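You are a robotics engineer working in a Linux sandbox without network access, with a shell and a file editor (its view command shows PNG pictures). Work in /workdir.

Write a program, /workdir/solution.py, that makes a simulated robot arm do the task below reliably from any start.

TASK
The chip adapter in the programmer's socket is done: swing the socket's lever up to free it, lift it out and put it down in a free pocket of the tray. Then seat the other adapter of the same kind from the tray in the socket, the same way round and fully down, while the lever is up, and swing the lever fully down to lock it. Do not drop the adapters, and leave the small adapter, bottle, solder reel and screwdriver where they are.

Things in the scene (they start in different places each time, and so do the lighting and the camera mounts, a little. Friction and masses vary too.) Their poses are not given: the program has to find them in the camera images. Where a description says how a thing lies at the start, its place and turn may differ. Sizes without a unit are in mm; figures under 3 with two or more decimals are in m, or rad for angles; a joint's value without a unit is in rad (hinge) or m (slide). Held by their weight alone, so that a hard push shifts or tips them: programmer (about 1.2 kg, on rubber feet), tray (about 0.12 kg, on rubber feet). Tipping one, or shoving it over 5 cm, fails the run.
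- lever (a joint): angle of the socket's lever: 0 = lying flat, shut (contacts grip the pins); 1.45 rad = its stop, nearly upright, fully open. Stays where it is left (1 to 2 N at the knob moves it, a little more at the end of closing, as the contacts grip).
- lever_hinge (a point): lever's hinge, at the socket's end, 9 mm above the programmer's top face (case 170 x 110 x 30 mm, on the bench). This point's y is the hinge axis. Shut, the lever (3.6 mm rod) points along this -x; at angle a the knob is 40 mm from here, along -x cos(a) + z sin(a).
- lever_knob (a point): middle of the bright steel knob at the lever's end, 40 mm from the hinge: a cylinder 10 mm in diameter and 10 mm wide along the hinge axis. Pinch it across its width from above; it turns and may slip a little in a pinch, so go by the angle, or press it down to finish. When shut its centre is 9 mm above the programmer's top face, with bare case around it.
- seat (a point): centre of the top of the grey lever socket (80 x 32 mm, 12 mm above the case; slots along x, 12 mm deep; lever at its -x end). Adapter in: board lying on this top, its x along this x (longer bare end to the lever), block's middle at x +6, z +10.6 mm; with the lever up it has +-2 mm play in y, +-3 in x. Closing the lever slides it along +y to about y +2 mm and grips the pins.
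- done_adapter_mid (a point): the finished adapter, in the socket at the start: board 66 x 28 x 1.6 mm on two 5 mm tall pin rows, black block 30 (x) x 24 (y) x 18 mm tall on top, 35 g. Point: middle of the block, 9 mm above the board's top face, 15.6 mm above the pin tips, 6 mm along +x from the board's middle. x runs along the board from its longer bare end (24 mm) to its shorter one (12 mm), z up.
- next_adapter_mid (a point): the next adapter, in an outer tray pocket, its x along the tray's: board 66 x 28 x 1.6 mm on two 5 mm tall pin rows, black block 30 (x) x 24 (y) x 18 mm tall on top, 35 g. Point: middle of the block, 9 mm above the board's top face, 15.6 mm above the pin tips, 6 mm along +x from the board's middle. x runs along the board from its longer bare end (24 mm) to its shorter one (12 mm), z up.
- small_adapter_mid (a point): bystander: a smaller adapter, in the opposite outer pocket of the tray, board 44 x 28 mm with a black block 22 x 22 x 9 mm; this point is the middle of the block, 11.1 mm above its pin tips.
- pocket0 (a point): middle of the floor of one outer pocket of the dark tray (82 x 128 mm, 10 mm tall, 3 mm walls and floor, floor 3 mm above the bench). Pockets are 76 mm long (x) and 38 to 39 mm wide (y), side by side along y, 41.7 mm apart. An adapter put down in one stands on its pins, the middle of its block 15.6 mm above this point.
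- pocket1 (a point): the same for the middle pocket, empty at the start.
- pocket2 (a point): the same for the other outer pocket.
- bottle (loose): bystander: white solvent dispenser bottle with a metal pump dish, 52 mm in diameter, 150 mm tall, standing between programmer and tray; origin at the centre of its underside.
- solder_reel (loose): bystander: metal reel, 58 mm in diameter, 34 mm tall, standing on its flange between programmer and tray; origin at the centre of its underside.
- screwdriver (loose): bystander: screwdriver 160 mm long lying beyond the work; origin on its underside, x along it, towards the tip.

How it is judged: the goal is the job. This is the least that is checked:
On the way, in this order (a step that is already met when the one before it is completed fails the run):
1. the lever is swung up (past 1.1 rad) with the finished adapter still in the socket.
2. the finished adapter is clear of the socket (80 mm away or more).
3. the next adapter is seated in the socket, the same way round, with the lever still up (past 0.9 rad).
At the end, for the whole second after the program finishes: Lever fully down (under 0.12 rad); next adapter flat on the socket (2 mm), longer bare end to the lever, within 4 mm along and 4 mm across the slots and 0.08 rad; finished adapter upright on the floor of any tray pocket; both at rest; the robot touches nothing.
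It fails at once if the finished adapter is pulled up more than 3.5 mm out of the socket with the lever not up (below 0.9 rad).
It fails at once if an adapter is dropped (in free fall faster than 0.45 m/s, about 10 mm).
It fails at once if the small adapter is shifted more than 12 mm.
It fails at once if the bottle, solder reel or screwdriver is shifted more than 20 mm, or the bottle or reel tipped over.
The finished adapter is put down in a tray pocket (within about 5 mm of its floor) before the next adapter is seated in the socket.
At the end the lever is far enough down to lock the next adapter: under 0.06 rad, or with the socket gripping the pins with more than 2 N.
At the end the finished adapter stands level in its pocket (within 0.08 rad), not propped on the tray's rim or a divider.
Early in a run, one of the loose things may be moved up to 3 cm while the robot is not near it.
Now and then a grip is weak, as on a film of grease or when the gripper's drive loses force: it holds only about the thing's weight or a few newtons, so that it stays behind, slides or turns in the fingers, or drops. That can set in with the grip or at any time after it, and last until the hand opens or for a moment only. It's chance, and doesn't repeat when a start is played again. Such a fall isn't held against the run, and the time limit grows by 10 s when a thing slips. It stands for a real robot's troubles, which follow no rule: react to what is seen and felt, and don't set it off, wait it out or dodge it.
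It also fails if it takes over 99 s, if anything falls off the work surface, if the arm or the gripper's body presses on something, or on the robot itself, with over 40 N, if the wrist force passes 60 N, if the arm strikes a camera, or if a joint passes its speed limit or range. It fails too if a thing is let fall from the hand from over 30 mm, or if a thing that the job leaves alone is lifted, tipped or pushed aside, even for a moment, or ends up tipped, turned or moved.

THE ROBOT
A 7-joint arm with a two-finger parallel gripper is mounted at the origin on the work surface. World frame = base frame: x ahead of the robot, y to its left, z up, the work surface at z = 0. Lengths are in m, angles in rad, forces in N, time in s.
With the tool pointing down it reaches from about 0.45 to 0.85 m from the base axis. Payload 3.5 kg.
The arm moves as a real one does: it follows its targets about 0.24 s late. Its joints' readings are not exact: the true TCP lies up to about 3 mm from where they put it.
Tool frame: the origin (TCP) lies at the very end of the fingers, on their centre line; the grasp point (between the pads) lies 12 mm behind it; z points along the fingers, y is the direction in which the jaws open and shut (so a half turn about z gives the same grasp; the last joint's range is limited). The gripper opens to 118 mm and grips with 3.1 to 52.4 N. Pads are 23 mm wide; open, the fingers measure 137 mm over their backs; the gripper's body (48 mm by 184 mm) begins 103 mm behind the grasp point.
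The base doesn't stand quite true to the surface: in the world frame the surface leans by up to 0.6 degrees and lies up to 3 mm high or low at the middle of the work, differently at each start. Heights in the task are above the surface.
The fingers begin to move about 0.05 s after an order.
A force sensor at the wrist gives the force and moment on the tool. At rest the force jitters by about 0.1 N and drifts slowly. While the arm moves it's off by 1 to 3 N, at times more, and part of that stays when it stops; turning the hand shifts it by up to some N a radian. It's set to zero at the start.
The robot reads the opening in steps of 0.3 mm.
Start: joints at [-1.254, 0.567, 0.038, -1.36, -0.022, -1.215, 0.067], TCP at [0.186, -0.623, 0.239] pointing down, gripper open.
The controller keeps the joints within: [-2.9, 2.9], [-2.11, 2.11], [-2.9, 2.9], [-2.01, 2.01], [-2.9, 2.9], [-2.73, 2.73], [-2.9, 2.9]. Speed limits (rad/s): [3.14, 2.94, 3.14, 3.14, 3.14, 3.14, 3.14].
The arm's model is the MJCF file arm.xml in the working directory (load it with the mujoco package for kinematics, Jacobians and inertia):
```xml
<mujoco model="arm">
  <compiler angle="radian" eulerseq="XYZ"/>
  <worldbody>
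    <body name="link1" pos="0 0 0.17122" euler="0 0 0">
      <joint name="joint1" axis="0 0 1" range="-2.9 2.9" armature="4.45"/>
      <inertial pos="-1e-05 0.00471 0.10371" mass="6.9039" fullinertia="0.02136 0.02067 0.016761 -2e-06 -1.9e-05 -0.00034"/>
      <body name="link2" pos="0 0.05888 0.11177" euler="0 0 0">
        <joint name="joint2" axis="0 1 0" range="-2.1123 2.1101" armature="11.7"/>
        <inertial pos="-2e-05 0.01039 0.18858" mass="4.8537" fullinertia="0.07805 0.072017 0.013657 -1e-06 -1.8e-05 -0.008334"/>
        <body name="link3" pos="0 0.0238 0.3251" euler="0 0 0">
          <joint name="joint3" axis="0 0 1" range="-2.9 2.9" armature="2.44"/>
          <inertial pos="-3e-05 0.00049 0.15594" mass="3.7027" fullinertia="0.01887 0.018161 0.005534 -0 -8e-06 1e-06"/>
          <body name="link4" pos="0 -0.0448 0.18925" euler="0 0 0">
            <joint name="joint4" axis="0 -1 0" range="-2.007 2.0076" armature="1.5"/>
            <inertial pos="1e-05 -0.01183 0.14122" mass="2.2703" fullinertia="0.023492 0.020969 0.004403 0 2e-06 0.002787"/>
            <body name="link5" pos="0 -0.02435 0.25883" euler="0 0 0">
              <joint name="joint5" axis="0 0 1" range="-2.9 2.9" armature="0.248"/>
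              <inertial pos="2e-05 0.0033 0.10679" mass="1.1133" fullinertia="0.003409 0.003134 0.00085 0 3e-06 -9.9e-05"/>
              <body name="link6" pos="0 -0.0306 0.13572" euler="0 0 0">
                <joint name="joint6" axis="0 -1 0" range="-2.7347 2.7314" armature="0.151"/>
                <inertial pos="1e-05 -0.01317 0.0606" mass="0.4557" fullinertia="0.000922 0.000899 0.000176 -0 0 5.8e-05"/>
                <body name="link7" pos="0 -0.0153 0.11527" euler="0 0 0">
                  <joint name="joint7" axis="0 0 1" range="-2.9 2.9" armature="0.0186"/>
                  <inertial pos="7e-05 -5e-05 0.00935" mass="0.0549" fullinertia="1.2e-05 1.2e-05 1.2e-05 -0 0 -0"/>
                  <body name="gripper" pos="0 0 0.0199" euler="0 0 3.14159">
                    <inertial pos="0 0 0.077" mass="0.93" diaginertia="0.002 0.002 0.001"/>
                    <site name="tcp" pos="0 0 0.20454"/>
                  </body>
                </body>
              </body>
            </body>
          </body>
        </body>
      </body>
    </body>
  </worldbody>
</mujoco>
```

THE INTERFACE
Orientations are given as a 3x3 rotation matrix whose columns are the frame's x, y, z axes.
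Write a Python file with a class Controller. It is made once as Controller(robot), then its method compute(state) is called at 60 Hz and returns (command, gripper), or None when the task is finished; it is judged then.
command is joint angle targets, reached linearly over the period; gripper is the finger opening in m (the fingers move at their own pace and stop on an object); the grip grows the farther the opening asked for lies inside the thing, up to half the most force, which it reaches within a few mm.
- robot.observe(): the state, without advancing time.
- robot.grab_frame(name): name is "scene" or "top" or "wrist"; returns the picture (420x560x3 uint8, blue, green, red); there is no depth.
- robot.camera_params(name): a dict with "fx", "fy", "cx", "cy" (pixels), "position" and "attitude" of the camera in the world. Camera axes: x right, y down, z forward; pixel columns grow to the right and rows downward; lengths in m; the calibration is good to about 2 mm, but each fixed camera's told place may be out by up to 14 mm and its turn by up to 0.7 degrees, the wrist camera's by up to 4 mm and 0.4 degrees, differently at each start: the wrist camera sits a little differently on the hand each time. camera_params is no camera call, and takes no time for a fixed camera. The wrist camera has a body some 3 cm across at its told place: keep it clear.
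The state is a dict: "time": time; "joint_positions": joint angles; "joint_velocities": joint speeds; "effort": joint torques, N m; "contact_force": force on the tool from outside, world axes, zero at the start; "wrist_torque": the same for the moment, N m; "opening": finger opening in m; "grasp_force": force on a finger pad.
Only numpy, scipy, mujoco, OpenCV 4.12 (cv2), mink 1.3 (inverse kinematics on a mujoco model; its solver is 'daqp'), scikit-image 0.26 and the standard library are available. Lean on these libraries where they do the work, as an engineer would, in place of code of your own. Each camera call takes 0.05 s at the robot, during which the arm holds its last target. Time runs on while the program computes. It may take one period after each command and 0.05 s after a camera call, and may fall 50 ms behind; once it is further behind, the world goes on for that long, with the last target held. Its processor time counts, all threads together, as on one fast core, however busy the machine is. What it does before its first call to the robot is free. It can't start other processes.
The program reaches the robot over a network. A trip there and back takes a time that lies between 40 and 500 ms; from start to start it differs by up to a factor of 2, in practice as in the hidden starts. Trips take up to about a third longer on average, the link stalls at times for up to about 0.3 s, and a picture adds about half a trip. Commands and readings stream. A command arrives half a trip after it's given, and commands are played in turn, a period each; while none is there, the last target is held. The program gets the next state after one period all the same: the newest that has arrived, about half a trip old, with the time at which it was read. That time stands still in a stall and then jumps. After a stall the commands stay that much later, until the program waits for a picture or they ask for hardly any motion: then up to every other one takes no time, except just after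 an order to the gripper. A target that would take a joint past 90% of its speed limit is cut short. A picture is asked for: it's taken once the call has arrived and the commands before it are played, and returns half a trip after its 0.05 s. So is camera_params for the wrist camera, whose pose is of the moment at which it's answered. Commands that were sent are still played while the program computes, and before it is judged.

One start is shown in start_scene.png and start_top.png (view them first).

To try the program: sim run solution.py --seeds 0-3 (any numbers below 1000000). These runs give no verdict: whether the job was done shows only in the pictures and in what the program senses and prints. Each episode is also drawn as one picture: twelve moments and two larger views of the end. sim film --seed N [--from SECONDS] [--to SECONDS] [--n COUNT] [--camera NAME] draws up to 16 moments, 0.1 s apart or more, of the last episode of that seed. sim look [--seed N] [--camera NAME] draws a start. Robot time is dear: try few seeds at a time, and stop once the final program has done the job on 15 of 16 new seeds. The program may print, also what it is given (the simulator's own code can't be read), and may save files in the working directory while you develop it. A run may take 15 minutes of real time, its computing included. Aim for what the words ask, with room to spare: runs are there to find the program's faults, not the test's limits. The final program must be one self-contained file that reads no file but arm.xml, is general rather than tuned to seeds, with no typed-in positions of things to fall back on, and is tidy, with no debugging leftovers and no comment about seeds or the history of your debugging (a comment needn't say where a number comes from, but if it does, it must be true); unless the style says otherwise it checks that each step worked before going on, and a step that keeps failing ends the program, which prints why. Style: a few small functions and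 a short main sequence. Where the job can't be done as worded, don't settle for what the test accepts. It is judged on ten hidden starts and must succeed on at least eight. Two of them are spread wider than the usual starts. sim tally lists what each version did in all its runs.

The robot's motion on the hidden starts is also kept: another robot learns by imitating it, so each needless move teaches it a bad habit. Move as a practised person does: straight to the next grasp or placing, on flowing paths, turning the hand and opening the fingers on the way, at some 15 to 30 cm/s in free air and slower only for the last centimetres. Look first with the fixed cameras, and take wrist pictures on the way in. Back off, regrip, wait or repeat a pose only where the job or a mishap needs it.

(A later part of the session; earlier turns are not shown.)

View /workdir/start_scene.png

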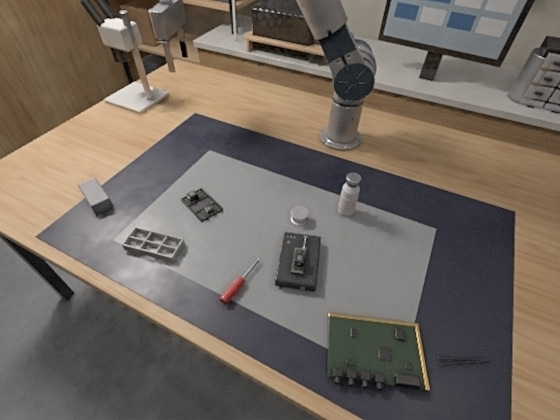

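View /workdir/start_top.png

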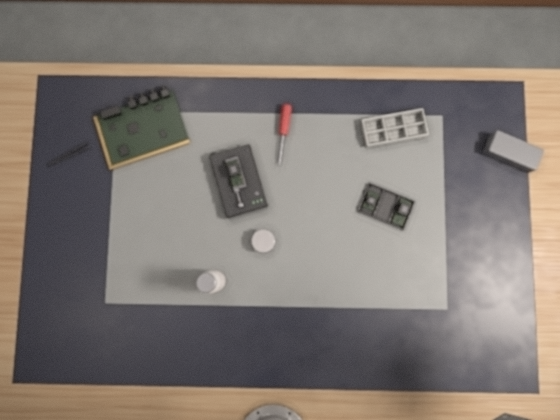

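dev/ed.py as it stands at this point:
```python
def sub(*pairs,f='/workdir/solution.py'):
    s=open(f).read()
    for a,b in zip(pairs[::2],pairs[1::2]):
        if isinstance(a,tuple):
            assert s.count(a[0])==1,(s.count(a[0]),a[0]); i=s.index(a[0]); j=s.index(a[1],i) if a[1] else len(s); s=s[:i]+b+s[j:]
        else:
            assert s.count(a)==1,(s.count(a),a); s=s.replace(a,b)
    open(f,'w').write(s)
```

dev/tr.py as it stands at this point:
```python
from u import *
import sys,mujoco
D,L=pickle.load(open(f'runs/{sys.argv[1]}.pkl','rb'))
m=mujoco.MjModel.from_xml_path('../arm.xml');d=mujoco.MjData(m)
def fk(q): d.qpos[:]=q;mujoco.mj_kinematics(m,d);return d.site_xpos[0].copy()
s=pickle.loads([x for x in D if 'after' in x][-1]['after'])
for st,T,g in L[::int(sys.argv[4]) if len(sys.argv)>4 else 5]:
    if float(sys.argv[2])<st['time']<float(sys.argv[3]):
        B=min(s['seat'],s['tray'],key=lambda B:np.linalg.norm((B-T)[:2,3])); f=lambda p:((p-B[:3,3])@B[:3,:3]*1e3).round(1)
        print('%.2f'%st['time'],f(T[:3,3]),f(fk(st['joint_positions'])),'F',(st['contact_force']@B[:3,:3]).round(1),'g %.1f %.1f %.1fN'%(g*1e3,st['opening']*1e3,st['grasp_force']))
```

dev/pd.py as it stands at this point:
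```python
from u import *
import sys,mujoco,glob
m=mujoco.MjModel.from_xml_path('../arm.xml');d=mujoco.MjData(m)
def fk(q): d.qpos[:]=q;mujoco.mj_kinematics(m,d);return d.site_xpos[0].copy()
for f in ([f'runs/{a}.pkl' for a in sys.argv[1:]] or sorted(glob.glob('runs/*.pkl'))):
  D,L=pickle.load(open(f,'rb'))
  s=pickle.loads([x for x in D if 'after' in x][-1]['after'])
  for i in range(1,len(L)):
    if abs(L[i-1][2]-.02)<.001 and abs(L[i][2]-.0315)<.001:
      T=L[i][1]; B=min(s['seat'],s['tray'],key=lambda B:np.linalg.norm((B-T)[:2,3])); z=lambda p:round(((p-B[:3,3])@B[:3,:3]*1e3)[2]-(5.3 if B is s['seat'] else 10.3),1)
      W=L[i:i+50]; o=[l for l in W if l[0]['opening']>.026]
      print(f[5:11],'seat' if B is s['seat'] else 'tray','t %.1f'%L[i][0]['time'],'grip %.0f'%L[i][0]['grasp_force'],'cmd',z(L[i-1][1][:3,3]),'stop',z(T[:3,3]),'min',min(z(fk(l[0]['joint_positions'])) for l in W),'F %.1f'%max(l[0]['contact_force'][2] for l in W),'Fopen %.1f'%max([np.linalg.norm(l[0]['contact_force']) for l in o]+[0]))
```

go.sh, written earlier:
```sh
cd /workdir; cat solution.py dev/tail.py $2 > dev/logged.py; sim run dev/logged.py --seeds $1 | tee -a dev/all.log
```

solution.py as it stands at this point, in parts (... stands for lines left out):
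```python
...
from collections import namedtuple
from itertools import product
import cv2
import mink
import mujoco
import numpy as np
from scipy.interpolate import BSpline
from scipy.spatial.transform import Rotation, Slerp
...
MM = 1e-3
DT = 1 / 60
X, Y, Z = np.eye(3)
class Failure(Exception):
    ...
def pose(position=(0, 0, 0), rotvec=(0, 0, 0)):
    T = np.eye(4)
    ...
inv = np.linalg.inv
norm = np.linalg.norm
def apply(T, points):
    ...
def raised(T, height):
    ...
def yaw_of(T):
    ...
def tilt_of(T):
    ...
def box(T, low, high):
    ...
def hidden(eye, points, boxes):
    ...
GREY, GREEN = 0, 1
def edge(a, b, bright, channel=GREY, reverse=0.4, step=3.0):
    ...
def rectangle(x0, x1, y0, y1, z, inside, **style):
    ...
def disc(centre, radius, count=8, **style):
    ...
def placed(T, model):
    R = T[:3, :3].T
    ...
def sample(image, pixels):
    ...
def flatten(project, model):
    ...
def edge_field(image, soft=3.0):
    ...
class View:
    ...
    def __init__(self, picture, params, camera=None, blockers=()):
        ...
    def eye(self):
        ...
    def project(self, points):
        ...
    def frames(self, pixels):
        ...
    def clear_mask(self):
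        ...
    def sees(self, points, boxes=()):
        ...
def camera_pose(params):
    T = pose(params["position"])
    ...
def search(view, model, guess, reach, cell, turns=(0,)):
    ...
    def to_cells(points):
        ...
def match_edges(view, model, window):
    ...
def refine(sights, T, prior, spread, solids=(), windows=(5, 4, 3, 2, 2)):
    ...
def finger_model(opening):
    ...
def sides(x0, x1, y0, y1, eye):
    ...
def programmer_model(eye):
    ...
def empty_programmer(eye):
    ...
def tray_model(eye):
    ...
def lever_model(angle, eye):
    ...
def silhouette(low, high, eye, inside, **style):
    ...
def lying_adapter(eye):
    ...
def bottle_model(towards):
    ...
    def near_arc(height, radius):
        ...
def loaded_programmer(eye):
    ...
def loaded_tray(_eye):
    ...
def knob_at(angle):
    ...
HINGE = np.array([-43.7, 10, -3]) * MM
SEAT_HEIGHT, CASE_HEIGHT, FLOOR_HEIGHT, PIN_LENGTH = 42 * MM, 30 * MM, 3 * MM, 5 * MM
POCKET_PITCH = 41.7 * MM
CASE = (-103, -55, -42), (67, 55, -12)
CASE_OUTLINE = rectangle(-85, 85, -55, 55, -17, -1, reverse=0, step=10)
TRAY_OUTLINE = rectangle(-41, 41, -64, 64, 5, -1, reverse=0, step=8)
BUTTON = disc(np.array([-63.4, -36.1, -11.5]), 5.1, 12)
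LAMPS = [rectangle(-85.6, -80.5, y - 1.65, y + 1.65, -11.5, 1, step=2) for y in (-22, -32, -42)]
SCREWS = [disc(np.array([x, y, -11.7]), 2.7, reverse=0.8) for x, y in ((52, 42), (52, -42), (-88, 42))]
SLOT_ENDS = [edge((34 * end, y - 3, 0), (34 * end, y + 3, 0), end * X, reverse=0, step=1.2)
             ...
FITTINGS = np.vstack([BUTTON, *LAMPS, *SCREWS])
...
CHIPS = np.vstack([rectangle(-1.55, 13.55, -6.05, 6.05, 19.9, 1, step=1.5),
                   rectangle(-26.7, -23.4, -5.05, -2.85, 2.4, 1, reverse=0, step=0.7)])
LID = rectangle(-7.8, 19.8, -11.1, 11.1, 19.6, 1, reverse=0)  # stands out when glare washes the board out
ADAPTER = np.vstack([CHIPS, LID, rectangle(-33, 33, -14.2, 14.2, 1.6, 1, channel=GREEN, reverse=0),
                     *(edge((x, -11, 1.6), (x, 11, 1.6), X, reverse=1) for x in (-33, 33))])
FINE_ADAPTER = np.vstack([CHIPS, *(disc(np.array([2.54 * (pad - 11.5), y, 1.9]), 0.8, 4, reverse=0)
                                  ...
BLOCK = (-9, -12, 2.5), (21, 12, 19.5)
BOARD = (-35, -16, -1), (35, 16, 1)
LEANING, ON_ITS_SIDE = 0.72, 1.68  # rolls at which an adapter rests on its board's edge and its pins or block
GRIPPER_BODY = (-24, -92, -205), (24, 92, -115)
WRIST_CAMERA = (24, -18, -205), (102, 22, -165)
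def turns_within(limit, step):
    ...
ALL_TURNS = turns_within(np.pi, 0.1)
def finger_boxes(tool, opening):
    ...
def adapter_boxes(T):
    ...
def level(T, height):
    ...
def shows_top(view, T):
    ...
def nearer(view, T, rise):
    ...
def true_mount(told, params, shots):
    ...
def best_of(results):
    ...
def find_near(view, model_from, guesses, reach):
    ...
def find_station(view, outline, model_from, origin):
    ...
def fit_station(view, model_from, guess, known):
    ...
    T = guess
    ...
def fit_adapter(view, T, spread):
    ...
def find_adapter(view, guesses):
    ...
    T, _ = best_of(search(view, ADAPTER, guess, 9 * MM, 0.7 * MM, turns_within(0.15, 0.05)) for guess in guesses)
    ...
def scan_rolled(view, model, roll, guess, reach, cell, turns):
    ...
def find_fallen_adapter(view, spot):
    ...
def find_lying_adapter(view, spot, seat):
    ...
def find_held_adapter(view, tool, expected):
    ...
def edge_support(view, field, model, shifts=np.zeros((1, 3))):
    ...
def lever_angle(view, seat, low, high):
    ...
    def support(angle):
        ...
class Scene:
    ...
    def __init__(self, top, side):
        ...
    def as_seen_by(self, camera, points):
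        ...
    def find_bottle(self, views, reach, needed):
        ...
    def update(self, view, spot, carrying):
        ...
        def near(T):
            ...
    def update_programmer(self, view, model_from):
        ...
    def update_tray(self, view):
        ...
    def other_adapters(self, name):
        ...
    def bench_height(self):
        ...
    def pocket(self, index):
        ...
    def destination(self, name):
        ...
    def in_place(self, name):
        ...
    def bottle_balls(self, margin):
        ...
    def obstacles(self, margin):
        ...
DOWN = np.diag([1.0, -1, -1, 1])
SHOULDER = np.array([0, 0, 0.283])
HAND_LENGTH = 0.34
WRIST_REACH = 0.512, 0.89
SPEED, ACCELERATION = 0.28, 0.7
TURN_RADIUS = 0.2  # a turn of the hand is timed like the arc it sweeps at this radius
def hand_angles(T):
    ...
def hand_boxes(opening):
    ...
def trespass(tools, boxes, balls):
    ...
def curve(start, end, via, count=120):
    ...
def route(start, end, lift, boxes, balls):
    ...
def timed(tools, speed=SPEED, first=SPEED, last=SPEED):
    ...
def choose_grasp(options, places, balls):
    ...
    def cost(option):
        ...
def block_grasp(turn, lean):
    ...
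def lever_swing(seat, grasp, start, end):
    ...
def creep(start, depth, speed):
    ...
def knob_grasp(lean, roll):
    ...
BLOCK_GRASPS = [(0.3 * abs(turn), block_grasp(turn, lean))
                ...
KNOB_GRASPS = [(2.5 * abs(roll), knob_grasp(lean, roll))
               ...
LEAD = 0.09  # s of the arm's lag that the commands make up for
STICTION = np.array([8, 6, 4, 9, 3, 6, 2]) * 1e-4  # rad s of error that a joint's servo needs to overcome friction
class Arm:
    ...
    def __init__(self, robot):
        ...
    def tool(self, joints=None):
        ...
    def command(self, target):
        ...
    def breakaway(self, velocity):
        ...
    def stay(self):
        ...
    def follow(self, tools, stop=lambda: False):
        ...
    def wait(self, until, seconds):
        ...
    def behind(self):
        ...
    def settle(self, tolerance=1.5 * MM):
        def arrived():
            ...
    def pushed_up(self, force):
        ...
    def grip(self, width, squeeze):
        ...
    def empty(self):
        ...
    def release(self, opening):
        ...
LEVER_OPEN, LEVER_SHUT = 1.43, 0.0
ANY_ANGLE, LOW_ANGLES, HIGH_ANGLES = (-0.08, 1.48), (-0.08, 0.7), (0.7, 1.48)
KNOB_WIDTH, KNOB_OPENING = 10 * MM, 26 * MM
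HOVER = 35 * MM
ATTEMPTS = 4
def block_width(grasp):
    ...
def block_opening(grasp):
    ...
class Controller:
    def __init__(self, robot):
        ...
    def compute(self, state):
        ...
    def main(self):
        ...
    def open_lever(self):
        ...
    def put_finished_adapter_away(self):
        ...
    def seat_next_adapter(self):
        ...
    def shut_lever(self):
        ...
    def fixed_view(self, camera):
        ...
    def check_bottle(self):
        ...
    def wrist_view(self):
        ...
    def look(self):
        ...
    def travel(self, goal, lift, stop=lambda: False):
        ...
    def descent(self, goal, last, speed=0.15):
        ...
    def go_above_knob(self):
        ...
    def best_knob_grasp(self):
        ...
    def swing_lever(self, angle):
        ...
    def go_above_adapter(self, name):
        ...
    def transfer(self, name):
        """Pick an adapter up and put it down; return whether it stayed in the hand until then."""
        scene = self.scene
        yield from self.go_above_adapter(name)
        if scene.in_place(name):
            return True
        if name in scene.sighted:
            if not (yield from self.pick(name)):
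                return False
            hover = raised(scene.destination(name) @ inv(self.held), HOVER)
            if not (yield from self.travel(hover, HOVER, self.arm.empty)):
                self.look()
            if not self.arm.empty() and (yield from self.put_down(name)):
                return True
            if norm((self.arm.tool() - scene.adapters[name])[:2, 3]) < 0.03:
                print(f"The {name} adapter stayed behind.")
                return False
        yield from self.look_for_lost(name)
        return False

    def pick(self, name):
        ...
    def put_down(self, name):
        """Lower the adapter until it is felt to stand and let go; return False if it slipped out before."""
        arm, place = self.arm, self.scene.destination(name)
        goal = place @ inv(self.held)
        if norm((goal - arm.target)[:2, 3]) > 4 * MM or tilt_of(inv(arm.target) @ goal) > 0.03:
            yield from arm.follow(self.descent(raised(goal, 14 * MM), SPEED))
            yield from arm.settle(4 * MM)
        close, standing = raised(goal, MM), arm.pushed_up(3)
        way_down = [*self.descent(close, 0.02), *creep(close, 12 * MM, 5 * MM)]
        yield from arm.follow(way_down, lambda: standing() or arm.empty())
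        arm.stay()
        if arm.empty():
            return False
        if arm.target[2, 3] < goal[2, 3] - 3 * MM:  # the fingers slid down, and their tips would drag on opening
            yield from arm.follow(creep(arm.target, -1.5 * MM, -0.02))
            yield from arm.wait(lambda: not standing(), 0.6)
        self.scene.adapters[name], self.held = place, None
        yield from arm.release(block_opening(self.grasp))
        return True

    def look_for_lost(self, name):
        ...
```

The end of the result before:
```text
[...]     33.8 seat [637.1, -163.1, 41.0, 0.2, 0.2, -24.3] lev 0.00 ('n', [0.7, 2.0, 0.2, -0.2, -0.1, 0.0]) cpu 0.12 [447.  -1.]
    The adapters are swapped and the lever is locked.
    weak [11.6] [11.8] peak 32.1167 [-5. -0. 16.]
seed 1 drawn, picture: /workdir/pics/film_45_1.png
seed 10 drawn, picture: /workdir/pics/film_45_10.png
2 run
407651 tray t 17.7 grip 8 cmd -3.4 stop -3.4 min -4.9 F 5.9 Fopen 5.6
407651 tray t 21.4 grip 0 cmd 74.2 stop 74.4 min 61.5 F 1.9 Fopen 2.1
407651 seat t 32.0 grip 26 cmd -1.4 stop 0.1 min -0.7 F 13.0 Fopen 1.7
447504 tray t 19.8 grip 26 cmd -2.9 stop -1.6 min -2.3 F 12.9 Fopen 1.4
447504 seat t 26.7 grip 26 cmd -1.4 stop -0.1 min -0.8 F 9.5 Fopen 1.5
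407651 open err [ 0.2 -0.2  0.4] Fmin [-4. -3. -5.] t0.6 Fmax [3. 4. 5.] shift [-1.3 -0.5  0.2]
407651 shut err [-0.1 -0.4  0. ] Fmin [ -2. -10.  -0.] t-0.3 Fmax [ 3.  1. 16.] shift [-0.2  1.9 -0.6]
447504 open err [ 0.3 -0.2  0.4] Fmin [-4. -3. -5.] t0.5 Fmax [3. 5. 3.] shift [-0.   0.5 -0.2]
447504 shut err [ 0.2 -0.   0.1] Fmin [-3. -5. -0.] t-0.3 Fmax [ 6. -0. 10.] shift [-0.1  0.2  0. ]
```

```bash
cd /workdir/dev && export OMP_NUM_THREADS=1 && python - <<'E'
from ed import sub
sub('''stayed behind.")
''','''stayed behind.")
                self.held = None
''')
E
python tr.py 407651 15.4 18.6 5; python tr.py 407651 35.0 38 6
```

```text
15.46 [ 6.3 -1.7 12. ] [ 6.8 -2.2 15.1] F [ 0.3  0.7 -0.1] g 20.0 23.9 7.8N
15.54 [ 6.3 -1.7 11.6] [ 6.6 -2.2 13.7] F [ 0.1  0.8 -0.4] g 20.0 23.9 7.8N
15.62 [ 6.3 -1.7 11.1] [ 6.4 -2.2 12.8] F [ 0.1  0.7 -0.5] g 20.0 23.9 7.8N
15.71 [ 6.3 -1.7 10.7] [ 6.4 -2.2 12.3] F [-0.1  0.8 -0.4] g 20.0 23.9 7.8N
15.78 [ 6.3 -1.7 10.3] [ 6.5 -1.9 11.9] F [ 0.   0.8 -0.5] g 20.0 23.9 7.8N
15.88 [ 6.3 -1.7  9.9] [ 6.5 -1.6 11.4] F [ 0.1  0.7 -0.2] g 20.0 23.9 7.8N
15.96 [ 6.3 -1.7  9.5] [ 6.5 -1.6 11. ] F [-0.1  0.5  0.9] g 20.0 23.9 7.8N
16.04 [ 6.3 -1.7  9.1] [ 6.5 -1.6 10.6] F [-0.   0.5  0.6] g 20.0 23.9 7.8N
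16.12 [ 6.4 -1.7  8.6] [ 6.5 -1.6 10.2] F [0.  0.4 0.8] g 20.0 23.9 7.8N
16.20 [ 6.4 -1.7  8.2] [ 6.5 -1.6  9.8] F [-0.1  0.4  0.8] g 20.0 23.9 7.8N
16.29 [ 6.4 -1.7  7.8] [ 6.4 -1.6  9.3] F [0.2 0.5 0.9] g 20.0 23.9 7.8N
16.38 [ 6.4 -1.7  7.4] [ 6.4 -1.6  8.8] F [0.2 0.2 1.1] g 20.0 23.9 7.8N
16.45 [ 6.4 -1.7  7. ] [ 6.4 -1.6  8.4] F [0.3 0.2 0.8] g 20.0 23.9 7.8N
16.54 [ 6.4 -1.7  6.6] [ 6.4 -1.6  8. ] F [0.  0.1 0.9] g 20.0 23.9 7.8N
16.62 [ 6.4 -1.7  6.1] [ 6.4 -1.6  7.5] F [0.2 0.2 0.9] g 20.0 23.9 7.8N
16.70 [ 6.4 -1.7  5.7] [ 6.4 -1.6  7.2] F [-0.   0.1  0.9] g 20.0 23.9 7.8N
16.79 [ 6.4 -1.7  5.3] [ 6.4 -1.6  6.7] F [0.1 0.1 0.9] g 20.0 23.9 7.8N
16.88 [ 6.4 -1.7  4.9] [ 6.4 -1.6  6.3] F [0.1 0.  0.8] g 20.0 23.9 7.8N
16.96 [ 6.4 -1.7  4.5] [ 6.4 -1.6  5.9] F [0.3 0.  1. ] g 20.0 23.9 7.8N
17.04 [ 6.4 -1.6  5.9] [ 6.4 -1.6  5.5] F [-0.2  0.1  3.9] g 20.0 23.9 8.7N
17.12 [ 6.4 -1.6  6.9] [ 6.4 -1.6  5.4] F [-0.6  0.5  7.2] g 20.0 23.9 8.5N
17.21 [ 6.4 -1.6  6.9] [ 6.5 -1.6  5.3] F [-1.2  1.1 10.5] g 20.0 23.9 8.7N
17.28 [ 6.4 -1.6  6.9] [ 6.5 -1.6  5.3] F [-0.9  1.  10.4] g 20.0 23.9 8.1N
17.38 [ 6.4 -1.6  6.9] [ 6.5 -1.6  5.4] F [-0.5  0.6  5.7] g 20.0 23.9 7.1N
17.46 [ 6.4 -1.6  6.9] [ 6.5 -1.6  5.4] F [-0.4  0.6  5.9] g 20.0 23.9 7.7N
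17.54 [ 6.4 -1.6  6.9] [ 6.5 -1.6  5.4] F [-0.5  0.6  5.8] g 20.0 23.9 7.8N
17.62 [ 6.4 -1.6  6.9] [ 6.5 -1.6  5.4] F [-0.6  0.6  5.8] g 20.0 23.9 7.8N
17.71 [ 6.4 -1.6  6.9] [ 6.5 -1.6  5.4] F [-0.5  0.6  5.7] g 31.5 23.9 7.8N
17.79 [ 6.4 -1.6  6.9] [ 6.5 -1.6  5.4] F [-0.4  0.6  5.8] g 31.5 23.9 7.8N
17.88 [ 6.4 -1.6  6.9] [ 6.5 -1.6  5.4] F [-0.5  0.5  5.7] g 31.5 23.9 7.8N
18.18 [ 6.4 -1.6  7.3] [ 6.5 -2.1  5.5] F [ 0.  -2.6  4.5] g 31.5 31.3 2.2N
18.27 [ 6.4 -1.6 11.3] [ 6.5 -2.1  5.5] F [ 0.2 -2.7  4.3] g 31.5 31.3 2.2N
18.35 [ 6.3 -1.6 16.6] [ 6.5 -2.1  5.5] F [ 0.2 -2.7  4.4] g 31.5 31.3 2.2N
18.43 [ 6.3 -1.5 25.5] [ 6.3 -2.   5.6] F [ 1.2 -0.7  1.4] g 31.5 31.3 0.8N
18.51 [ 6.3 -2.3 37.2] [ 5.  -0.8  7.6] F [-0.1  1.1 -0.4] g 31.5 31.6 0.0N
35.07 [-62.3   7.4  30.2] [-51.4   7.1  33.4] F [ 1.5 -0.   2.7] g 9.2 9.7 13.7N
35.16 [-67.1   7.3  27.6] [-53.1   7.2  33. ] F [ 1.4 -2.9  5.2] g 9.2 9.7 13.8N
35.27 [-71.5   7.3  24.4] [-57.2   7.7  31.6] F [  0.8 -10.    8.8] g 9.2 9.7 14.2N
35.37 [-75.4   7.2  20.5] [-62.4   8.5  28.9] F [ 0.5 -7.5  7.3] g 9.2 9.7 15.0N
35.47 [-78.8   7.2  16.2] [-67.3   9.2  25.5] F [ 0.7 -6.8  6.2] g 9.2 9.7 15.5N
35.57 [-81.5   7.1  11.5] [-71.3   9.7  22.2] F [ 1.1 -6.1  4.2] g 9.2 9.7 15.9N
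35.67 [-83.6   7.1   6.4] [-74.3   9.8  19.1] F [ 2.5 -4.7  3.5] g 9.2 9.7 16.1N
35.76 [-84.8   7.1   1.9] [-76.9   9.8  16. ] F [ 1.8 -4.7  3.7] g 9.2 9.7 16.4N
35.86 [-85.2   7.1  -0.6] [-79.6   9.8  11.8] F [ 1.1 -4.4  4. ] g 9.2 9.7 16.7N
35.96 [-85.5   7.1  -3.1] [-81.9   9.8   7. ] F [ 0.1 -4.7  4.8] g 9.2 9.7 17.0N
36.07 [-85.6   7.1  -4.6] [-83.3   9.7   2.8] F [ 0.1 -4.7  3.9] g 9.2 9.7 17.2N
36.17 [-85.6   7.1  -5.1] [-84.    9.7   0.2] F [-0.6 -4.7  3.7] g 9.2 9.7 17.4N
36.26 [-85.6   7.1  -5.7] [-84.3   9.7  -1.9] F [-0.6 -4.8  4.1] g 9.2 9.7 17.4N
36.37 [-85.6   7.1  -6.3] [-84.5   9.7  -3.3] F [-1.  -5.2  4.1] g 9.2 9.7 17.5N
36.47 [-85.6   7.1  -6.9] [-84.6   9.7  -4. ] F [-1.2 -5.1  4.3] g 9.2 9.7 17.5N
36.57 [-85.6   7.1  -7.5] [-84.6   9.7  -4.6] F [-1. -5.  4.] g 9.2 9.7 17.6N
36.67 [-85.6   7.1  -8.1] [-84.7   9.7  -5.2] F [-1.2 -5.2  4.3] g 9.2 9.7 17.6N
36.77 [-85.6   7.1  -8.7] [-84.7   9.7  -5.8] F [-1.  -5.3  4.8] g 9.2 9.7 17.6N
36.87 [-85.6   7.1  -9.3] [-84.7   9.7  -6.4] F [-1.3 -5.2  5.5] g 9.2 9.7 17.6N
36.96 [-85.6   7.1  -9.9] [-84.8   9.7  -6.9] F [-1.4 -4.9  6.5] g 9.2 9.7 17.7N
37.07 [-85.6   7.1 -10.5] [-84.8   9.7  -7.5] F [-1.4 -4.9  7.2] g 9.2 9.7 17.7N
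37.17 [-85.6   7.1 -11.1] [-84.8   9.7  -8. ] F [-1.3 -4.6  7.5] g 9.2 9.7 17.8N
37.27 [-85.6   7.1 -11.7] [-84.8   9.7  -8.6] F [-1.5 -4.5  8.4] g 9.2 9.7 17.8N
37.37 [-85.6   7.1 -12.3] [-84.8   9.7  -9. ] F [-1.  -3.9 13.6] g 9.2 9.7 17.9N
37.47 [-84.8   9.7  -9.1] [-84.7   9.7  -9.3] F [-1.9 -3.7 16.4] g 26.0 9.7 18.0N
37.57 [-84.8   9.7  -9.1] [-84.7   9.7  -9.7] F [-2.  -3.4 19.9] g 26.0 9.7 18.0N
37.66 [-84.8   9.7  -9.1] [-84.2   9.8 -10.5] F [ 0.4  0.5 -0.5] g 26.0 18.8 0.1N
37.76 [-84.8   9.7  -6.7] [-84.3   9.8 -10.5] F [ 0.8  0.2 -0. ] g 26.0 25.1 0.1N
37.87 [-84.8   9.7  -0.7] [-84.3   9.8 -10.5] F [0.6 0.6 0. ] g 26.0 25.9 0.1N
37.96 [-84.8   9.7   9.4] [-85.  10. -10.] F [ 0.9  1.2 -0.4] g 26.0 25.9 0.0N
```

```bash
cd /workdir/dev && export OMP_NUM_THREADS=1 && python - <<'E'
from ed import sub
sub(('''        if arm.target[2, 3] < goal[2, 3] - 3 * MM:''','''        self.scene.adapters[name], self.held = place'''),'',
'''        way_down = [*self.descent(close, 0.02), *creep(close, 12 * MM, 5 * MM)]
        yield from arm.follow(way_down, lambda: standing() or arm.empty())
''','''        # A weak grip slides and gives no push back, so the way ends before the fingertips would land.
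        way_down = [*self.descent(close, 0.02), *creep(close, 4 * MM, 5 * MM)]
        yield from arm.follow(way_down, lambda: standing() or arm.empty())
        yield from arm.wait(lambda: standing() or arm.empty() or (arm.tool() - arm.target)[2, 3] < MM, 0.8)
''','"""Lower the adapter until it is felt to stand and let go;','"""Lower the adapter until it stands and let go;')
E
awk 'length>120' ../solution.py; bash go.sh 1 dev/inj.py | cut -c1-200; python pd.py 407651
```

```text
seed 1: ran (35.59 s, 1.4 s of it while the program computed)
  peaks (forces smoothed over 0.04 s; joint_speed as a share of its limit): {'wrist_N': 21.62, 'joint_speed': 0.31}
  printed:
    tag 407651
    rough [518.1, 138.0, 42.0, 0.0, 0.0, 30.4] [614.8, -152.0, 3.0, 0.0, 0.0, -4.6] [461. -32.   0.]
    5.7 seat [526.5, 119.3, 41.6, 0.0, 0.2, 30.8] lev 0.00 ('f', [-0.0, 2.0, -0.0, 0.0, 0.0, -0.2]) cpu 0.26 [470. -50.]
    10.7 seat [525.8, 118.3, 40.9, 0.2, 0.1, 31.0] lev 1.39 ('f', [0.7, 2.0, 0.6, -0.1, 0.1, -0.1]) cpu 0.13 [470. -50.]
    14.4 tray [624.5, -171.0, 5.7, 0.0, 0.1, -6.2] lev 1.39 ('held', [-0.6, 0.2, -1.7, 0.3, 0.3, -0.1]) cpu 0.22 [470. -50.]
    17.7 tray [624.6, -170.5, 5.6, 0.2, 0.1, -6.3] lev 1.39 ('f', [0.5, 1.2, 0.1, -0.1, 0.0, -0.4]) ('n', [-0.2, -41.6, 0.2, -0.1, 0.0, 0.0]) cpu 0.11 [470. -50.]
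    The next adapter stayed behind.
    The step 'seat next adapter' did not work.
    21.7 tray [624.4, -171.3, 5.8, 0.1, 0.1, -6.2] lev 1.39 ('f', [0.5, 1.4, -0.1, -0.1, 0.0, -0.5]) ('n', [-0.2, -39.2, -0.1, -0.1, 0.1, 0.2]) cpu 0.12 [470. -50.]
    25.5 seat [526.2, 118.6, 41.2, 0.1, 0.1, 31.0] lev 1.39 ('held', [0.1, 0.2, 0.2, 0.2, 0.1, 0.1]) cpu 0.07 [470. -50.]
    28.5 seat [526.2, 119.1, 41.3, 0.2, 0.0, 31.0] lev 1.39 ('n', [0.2, -0.0, -0.1, -0.1, 0.0, -0.3]) cpu 0.10 [470. -50.]
    34.1 seat [524.8, 121.5, 41.3, 0.2, 0.1, 30.0] lev 0.01 ('n', [0.1, 1.9, -0.1, -0.1, -0.0, -0.1]) cpu 0.13 [470. -50.]
    The adapters are swapped and the lever is locked.
    weak [19.0167] [19.05] peak 32.4417 [ 0. -4. 23.]
seed 1 drawn, picture: /workdir/pics/film_46_1.png
1 run
407651 tray t 16.0 grip 26 cmd -0.7 stop 0.9 min 0.1 F 11.0 Fopen 1.6
407651 tray t 19.7 grip 0 cmd 75.0 stop 75.2 min 63.9 F 0.9 Fopen 3.3
407651 seat t 26.8 grip 26 cmd -1.9 stop -0.4 min -1.2 F 14.9 Fopen 1.7
```

```bash
cd /workdir && python - <<'E'
import ast,re
s=open('solution.py').read();t=ast.parse(s)
names=[n.name for n in ast.walk(t) if isinstance(n,(ast.FunctionDef,ast.ClassDef))]+[x.id for n in t.body if isinstance(n,ast.Assign) for x in ast.walk(n.targets[0]) if isinstance(x,ast.Name)]+[a.asname or a.name for n in t.body if isinstance(n,(ast.Import,ast.ImportFrom)) for a in n.names]
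print([n for n in names if len(re.findall(r'\b'+n+r'\b',s))<2])
E
sed -i '/^from collections import namedtuple$/d' solution.py; grep -n "#" solution.py | grep -v -- "-----"; md5sum solution.py; sim run solution.py --seeds 2000-2003
```

```text
['Controller', 'compute', 'namedtuple']
73:# A model has one row per edge point: place, tangent, direction of the brighter side,
74:# picture channel, and how much the edge counts if its contrast is seen reversed.
389:# An adapter's frame lies in the middle of its board's underside.
392:LID = rectangle(-7.8, 19.8, -11.1, 11.1, 19.6, 1, reverse=0)  # stands out when glare washes the board out
399:LEANING, ON_ITS_SIDE = 0.72, 1.68  # rolls at which an adapter rests on its board's edge and its pins or block
505:    for start in (rough, T, nearer(view, rough, 3.5 * MM), nearer(view, rough, -3.5 * MM)):  # the pads repeat
611:        self.seat_known = self.tray_known = False  # whether the wrist camera has measured them
613:        self.lever_bounds = None  # if set, the next picture measures the lever between these
615:        self.sighted = set()  # the adapters that have been seen since they were last touched
724:TURN_RADIUS = 0.2  # a turn of the hand is timed like the arc it sweeps at this radius
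853:LEAD = 0.09  # s of the arm's lag that the commands make up for
854:STICTION = np.array([8, 6, 4, 9, 3, 6, 2]) * 1e-4  # rad s of error that a joint's servo needs to overcome friction
873:        self.heading = np.zeros(7)  # the way each joint last moved, -1 to 1
874:        self.primed = np.zeros(7)  # the way its servo has been wound up against friction, -1 to 1
974:        self.held = None  # pose of the adapter in the hand, in the tool frame
975:        self.above = None  # the thing that the hand is poised over and has just looked at
976:        self.grasp = None  # the tool pose chosen on that thing
977:        self.stop_felt = False  # whether the last swing pressed the lever onto its lower stop
1000:    # Each step is checked in the picture taken on the way into the next one.
1024:        return self.scene.lever < (0.2 if self.stop_felt else 0.05)  # glare can mislead the picture by 0.15 rad
1026:    # Looking
1057:    # Moving
1105:                arc[:, 2, 3] += min(0, (arm.tool() - arc[0])[2, 3])  # a pull upwards would let the programmer slide
1107:            elif arm.empty():  # a low and a high knob can look alike
1114:            self.stop_felt = touching() and 0 < (arc[-1] - arm.tool())[2, 3] < 5 * MM  # any deeper is the case
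1179:        # A weak grip slides and gives no push back, so the way ends before the fingertips would land.
cfdd397095debc36556e6271bb492afa  solution.py
seed 2000: ran (28.71 s, 1.48 s of it while the program computed)
  peaks (forces smoothed over 0.04 s; joint_speed as a share of its limit): {'wrist_N': 11.97, 'joint_speed': 0.48}
  printed:
    The adapters are swapped and the lever is locked.
seed 2001: ran (31.02 s, 1.34 s of it while the program computed)
  peaks (forces smoothed over 0.04 s; joint_speed as a share of its limit): {'wrist_N': 11.23, 'joint_speed': 0.26}
  printed:
    The adapters are swapped and the lever is locked.
seed 2002: ran (30.87 s, 1.35 s of it while the program computed)
  peaks (forces smoothed over 0.04 s; joint_speed as a share of its limit): {'wrist_N': 14.14, 'joint_speed': 0.18}
  printed:
    The adapters are swapped and the lever is locked.
seed 2003: ran (31.99 s, 1.28 s of it while the program computed)
  peaks (forces smoothed over 0.04 s; joint_speed as a share of its limit): {'wrist_N': 14.77, 'joint_speed': 0.31}
  printed:
    The adapters are swapped and the lever is locked.
seed 2000 drawn, picture: /workdir/pics/film_50_2000.png
seed 2001 drawn, picture: /workdir/pics/film_50_2001.png
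seed 2002 drawn, picture: /workdir/pics/film_50_2002.png
seed 2003 drawn, picture: /workdir/pics/film_50_2003.png
4 run
```

```bash
cd /workdir && sim run solution.py --seeds 2004-2007; cat dev/ends.py; python dev/ends.py pics/film_*_200[0-7].png
```

View /workdir/dev/m2.png

```text
seed 2004: ran (30.73 s, 1.19 s of it while the program computed)
  peaks (forces smoothed over 0.04 s; joint_speed as a share of its limit): {'wrist_N': 15.35, 'joint_speed': 0.25}
  printed:
    The adapters are swapped and the lever is locked.
seed 2005: ran (30.72 s, 1.27 s of it while the program computed)
  peaks (forces smoothed over 0.04 s; joint_speed as a share of its limit): {'wrist_N': 14.47, 'joint_speed': 0.37}
  printed:
    The adapters are swapped and the lever is locked.
seed 2006: ran (32.38 s, 1.37 s of it while the program computed)
  peaks (forces smoothed over 0.04 s; joint_speed as a share of its limit): {'wrist_N': 13.13, 'joint_speed': 0.36}
  printed:
    The adapters are swapped and the lever is locked.
seed 2007: ran (32.47 s, 1.21 s of it while the program computed)
  peaks (forces smoothed over 0.04 s; joint_speed as a share of its limit): {'wrist_N': 13.95, 'joint_speed': 0.22}
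  printed:
    The adapters are swapped and the lever is locked.
seed 2004 drawn, picture: /workdir/pics/film_54_2004.png
seed 2005 drawn, picture: /workdir/pics/film_54_2005.png
seed 2006 drawn, picture: /workdir/pics/film_54_2006.png
seed 2007 drawn, picture: /workdir/pics/film_54_2007.png
4 run
import cv2,numpy as np,sys
a=[]
for f in sys.argv[1:]:
    im=cv2.imread(f)[675:]; o=np.hstack([im[:360,130:450],im[60:420,690:1100]]); cv2.putText(o,f[-8:-4],(5,350),0,.8,(0,0,255),2); a.append(o)
a+=[a[0]*0]*(len(a)%2)
cv2.imwrite('/workdir/dev/m2.png',np.vstack([np.hstack(a[i:i+2]) for i in range(0,len(a),2)]))
```

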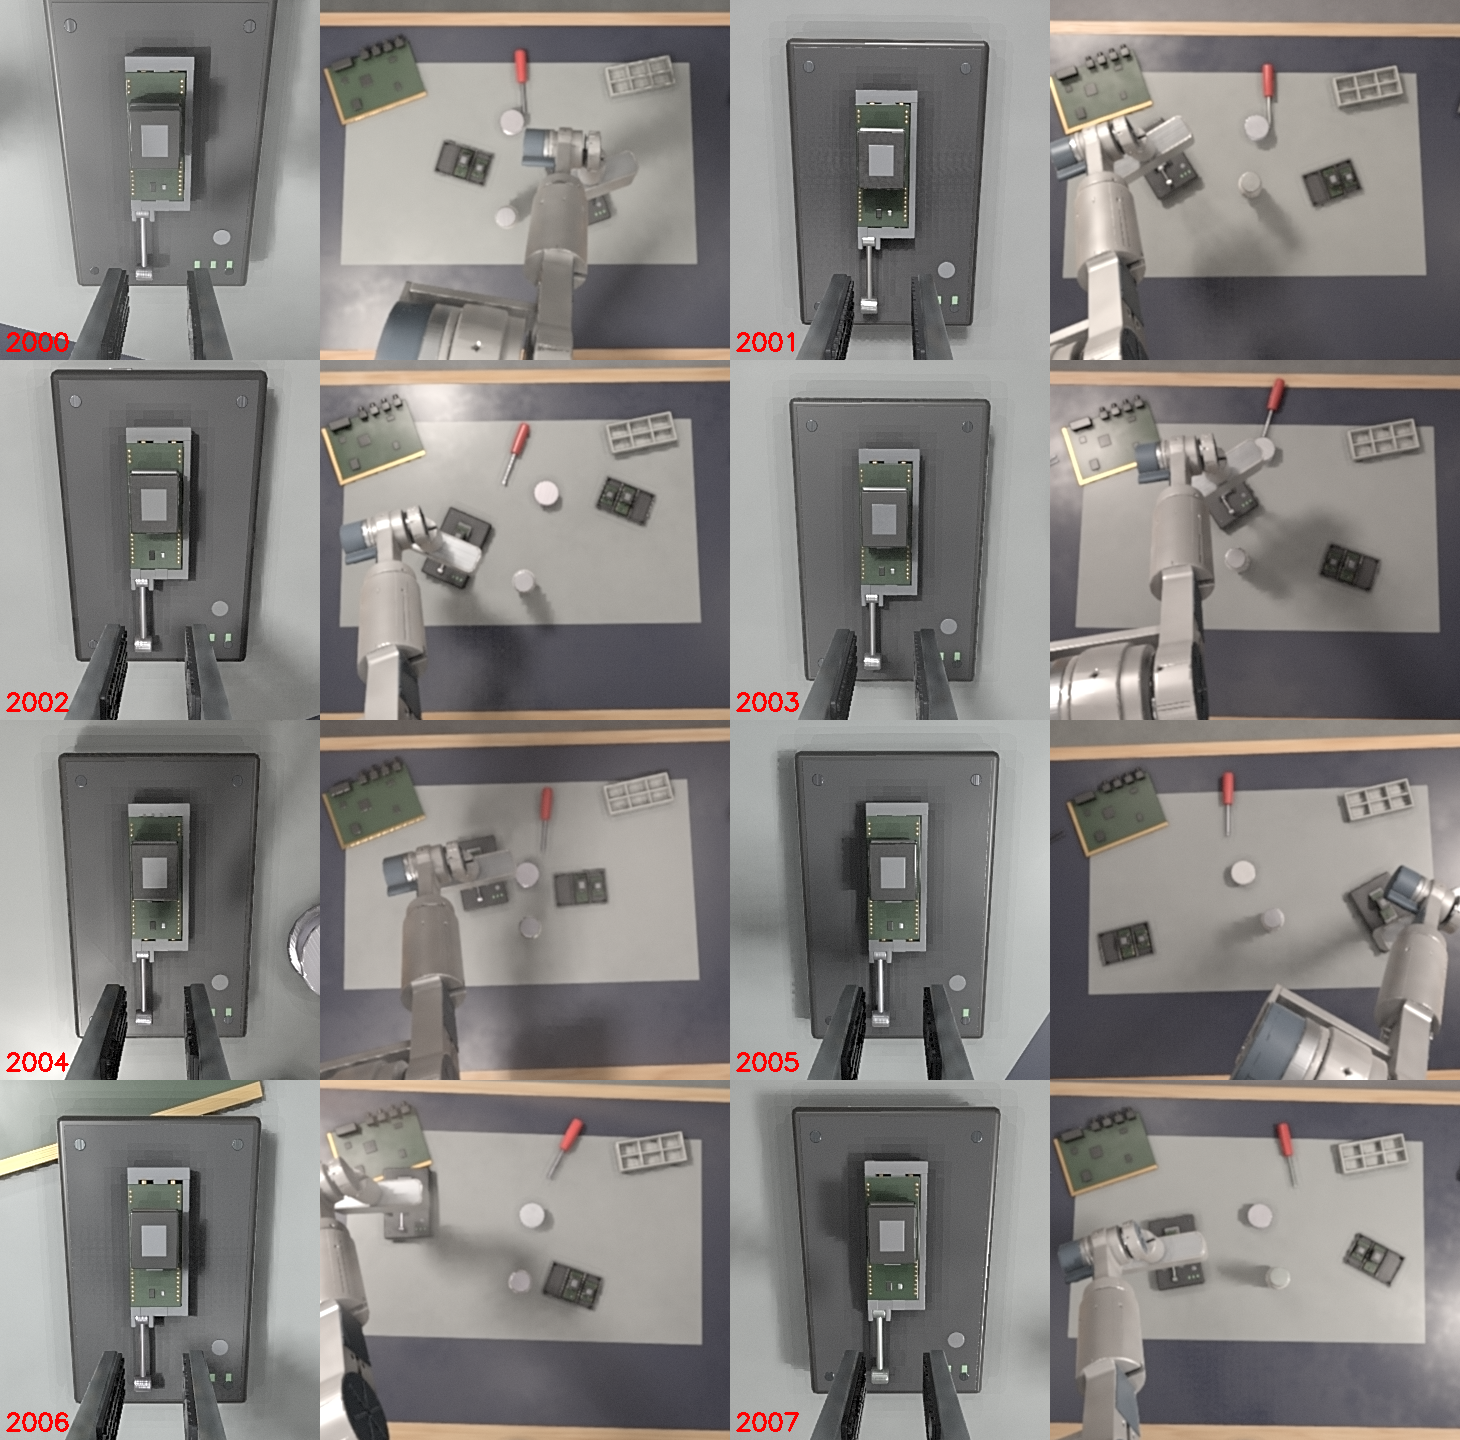

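```bash
cd /workdir && sim run solution.py --seeds 2008-2011 | grep -v drawn
```

```text
seed 2008: ran (29.97 s, 1.24 s of it while the program computed)
  peaks (forces smoothed over 0.04 s; joint_speed as a share of its limit): {'wrist_N': 14.49, 'joint_speed': 0.56}
  printed:
    The adapters are swapped and the lever is locked.
seed 2009: ran (29.81 s, 1.16 s of it while the program computed)
  peaks (forces smoothed over 0.04 s; joint_speed as a share of its limit): {'wrist_N': 15.6, 'joint_speed': 0.45}
  printed:
    The adapters are swapped and the lever is locked.
seed 2010: ran (31.52 s, 1.33 s of it while the program computed)
  peaks (forces smoothed over 0.04 s; joint_speed as a share of its limit): {'wrist_N': 14.43, 'joint_speed': 0.28}
  printed:
    The adapters are swapped and the lever is locked.
seed 2011: ran (30.47 s, 1.18 s of it while the program computed)
  peaks (forces smoothed over 0.04 s; joint_speed as a share of its limit): {'wrist_N': 19.43, 'joint_speed': 0.43}
  printed:
    The adapters are swapped and the lever is locked.
4 run
```

```bash
cd /workdir && sim run solution.py --seeds 2012-2015 | grep -v drawn; python dev/ends.py pics/film_*_200[89].png pics/film_*_201[0-5].png; sim tally | tail -40; md5sum solution.py; wc -l solution.py
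```

View /workdir/dev/m2.png

```text
seed 2012: ran (27.89 s, 1.24 s of it while the program computed)
  peaks (forces smoothed over 0.04 s; joint_speed as a share of its limit): {'wrist_N': 12.68, 'joint_speed': 0.29}
  printed:
    The adapters are swapped and the lever is locked.
seed 2013: ran (33.28 s, 1.29 s of it while the program computed)
  peaks (forces smoothed over 0.04 s; joint_speed as a share of its limit): {'wrist_N': 15.03, 'joint_speed': 0.29}
  printed:
    The adapters are swapped and the lever is locked.
seed 2014: ran (31.73 s, 1.11 s of it while the program computed)
  peaks (forces smoothed over 0.04 s; joint_speed as a share of its limit): {'wrist_N': 16.71, 'joint_speed': 0.31}
  printed:
    The adapters are swapped and the lever is locked.
seed 2015: ran (30.53 s, 1.23 s of it while the program computed)
  peaks (forces smoothed over 0.04 s; joint_speed as a share of its limit): {'wrist_N': 13.93, 'joint_speed': 0.3}
  printed:
    The adapters are swapped and the lever is locked.
4 run
versions 1-3: 6 runs
version 4, dev/logged.py: 2 runs, on seeds 0-1; peak wrist force 16 N, highest fall 0 mm, largest shift of a thing to be left alone 0 mm
version 5, dev/logged.py: 4 runs, on seeds 10-11,23,25; peak wrist force 20 N, highest fall 0 mm, largest shift of a thing to be left alone 0 mm
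version 6, dev/logged.py: 6 runs, on seeds 11,23,40-43; peak wrist force 21 N, highest fall 0 mm, largest shift of a thing to be left alone 0 mm
version 7, dev/logged.py: 5 runs, on seeds 23,42-45; peak wrist force 28 N, highest fall 1 mm, largest shift of a thing to be left alone 0 mm
version 8, dev/logged.py: 4 runs, on seeds 0-1,10,41; peak wrist force 17 N, highest fall 56 mm, largest shift of a thing to be left alone 0 mm
version 9, dev/logged.py: 2 runs, on seeds 10,41; peak wrist force 36 N, highest fall 55 mm, largest shift of a thing to be left alone 4 mm
version 10, dev/logged.py: 5 runs, on seeds 14,18,28,35,1006; peak wrist force 21 N, highest fall 6 mm, largest shift of a thing to be left alone 0 mm
version 11, solution.py: 8 runs, on seeds 1000-1007; peak wrist force 17 N, highest fall 0 mm, largest shift of a thing to be left alone 3 mm
version 12, dev/logged.py: 1 runs, on seeds 1006; peak wrist force 12 N, highest fall 0 mm, largest shift of a thing to be left alone 0 mm
version 13, dev/logged.py: 2 runs, on seeds 1,10; peak wrist force 20 N, highest fall 48 mm, largest shift of a thing to be left alone 3 mm
version 14, dev/logged.py: 1 runs, on seeds 1; peak wrist force 22 N, highest fall 0 mm, largest shift of a thing to be left alone 0 mm
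version 15, solution.py as it stands: 16 runs, on seeds 2000-2015; peak wrist force 19 N, highest fall 0 mm, largest shift of a thing to be left alone 0 mm
cfdd397095debc36556e6271bb492afa  solution.py
1208 solution.py
```

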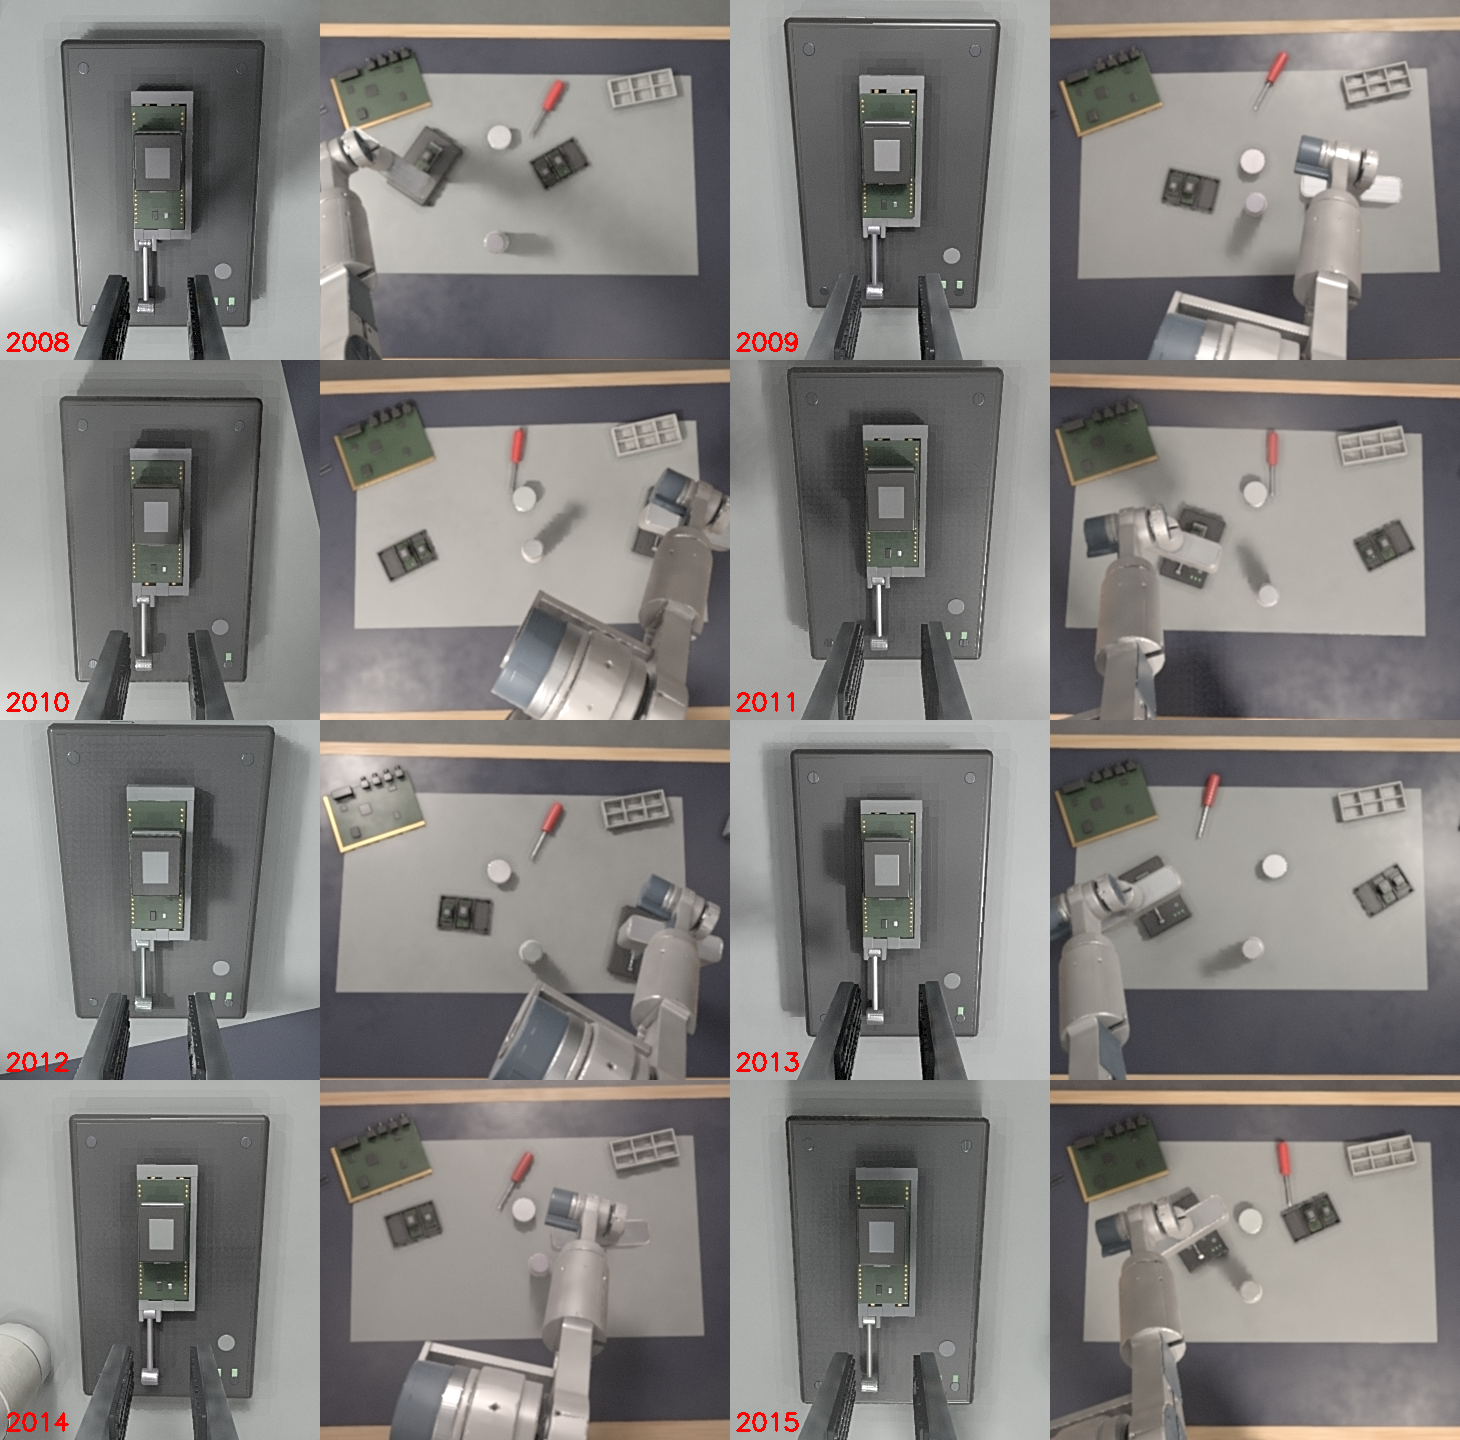

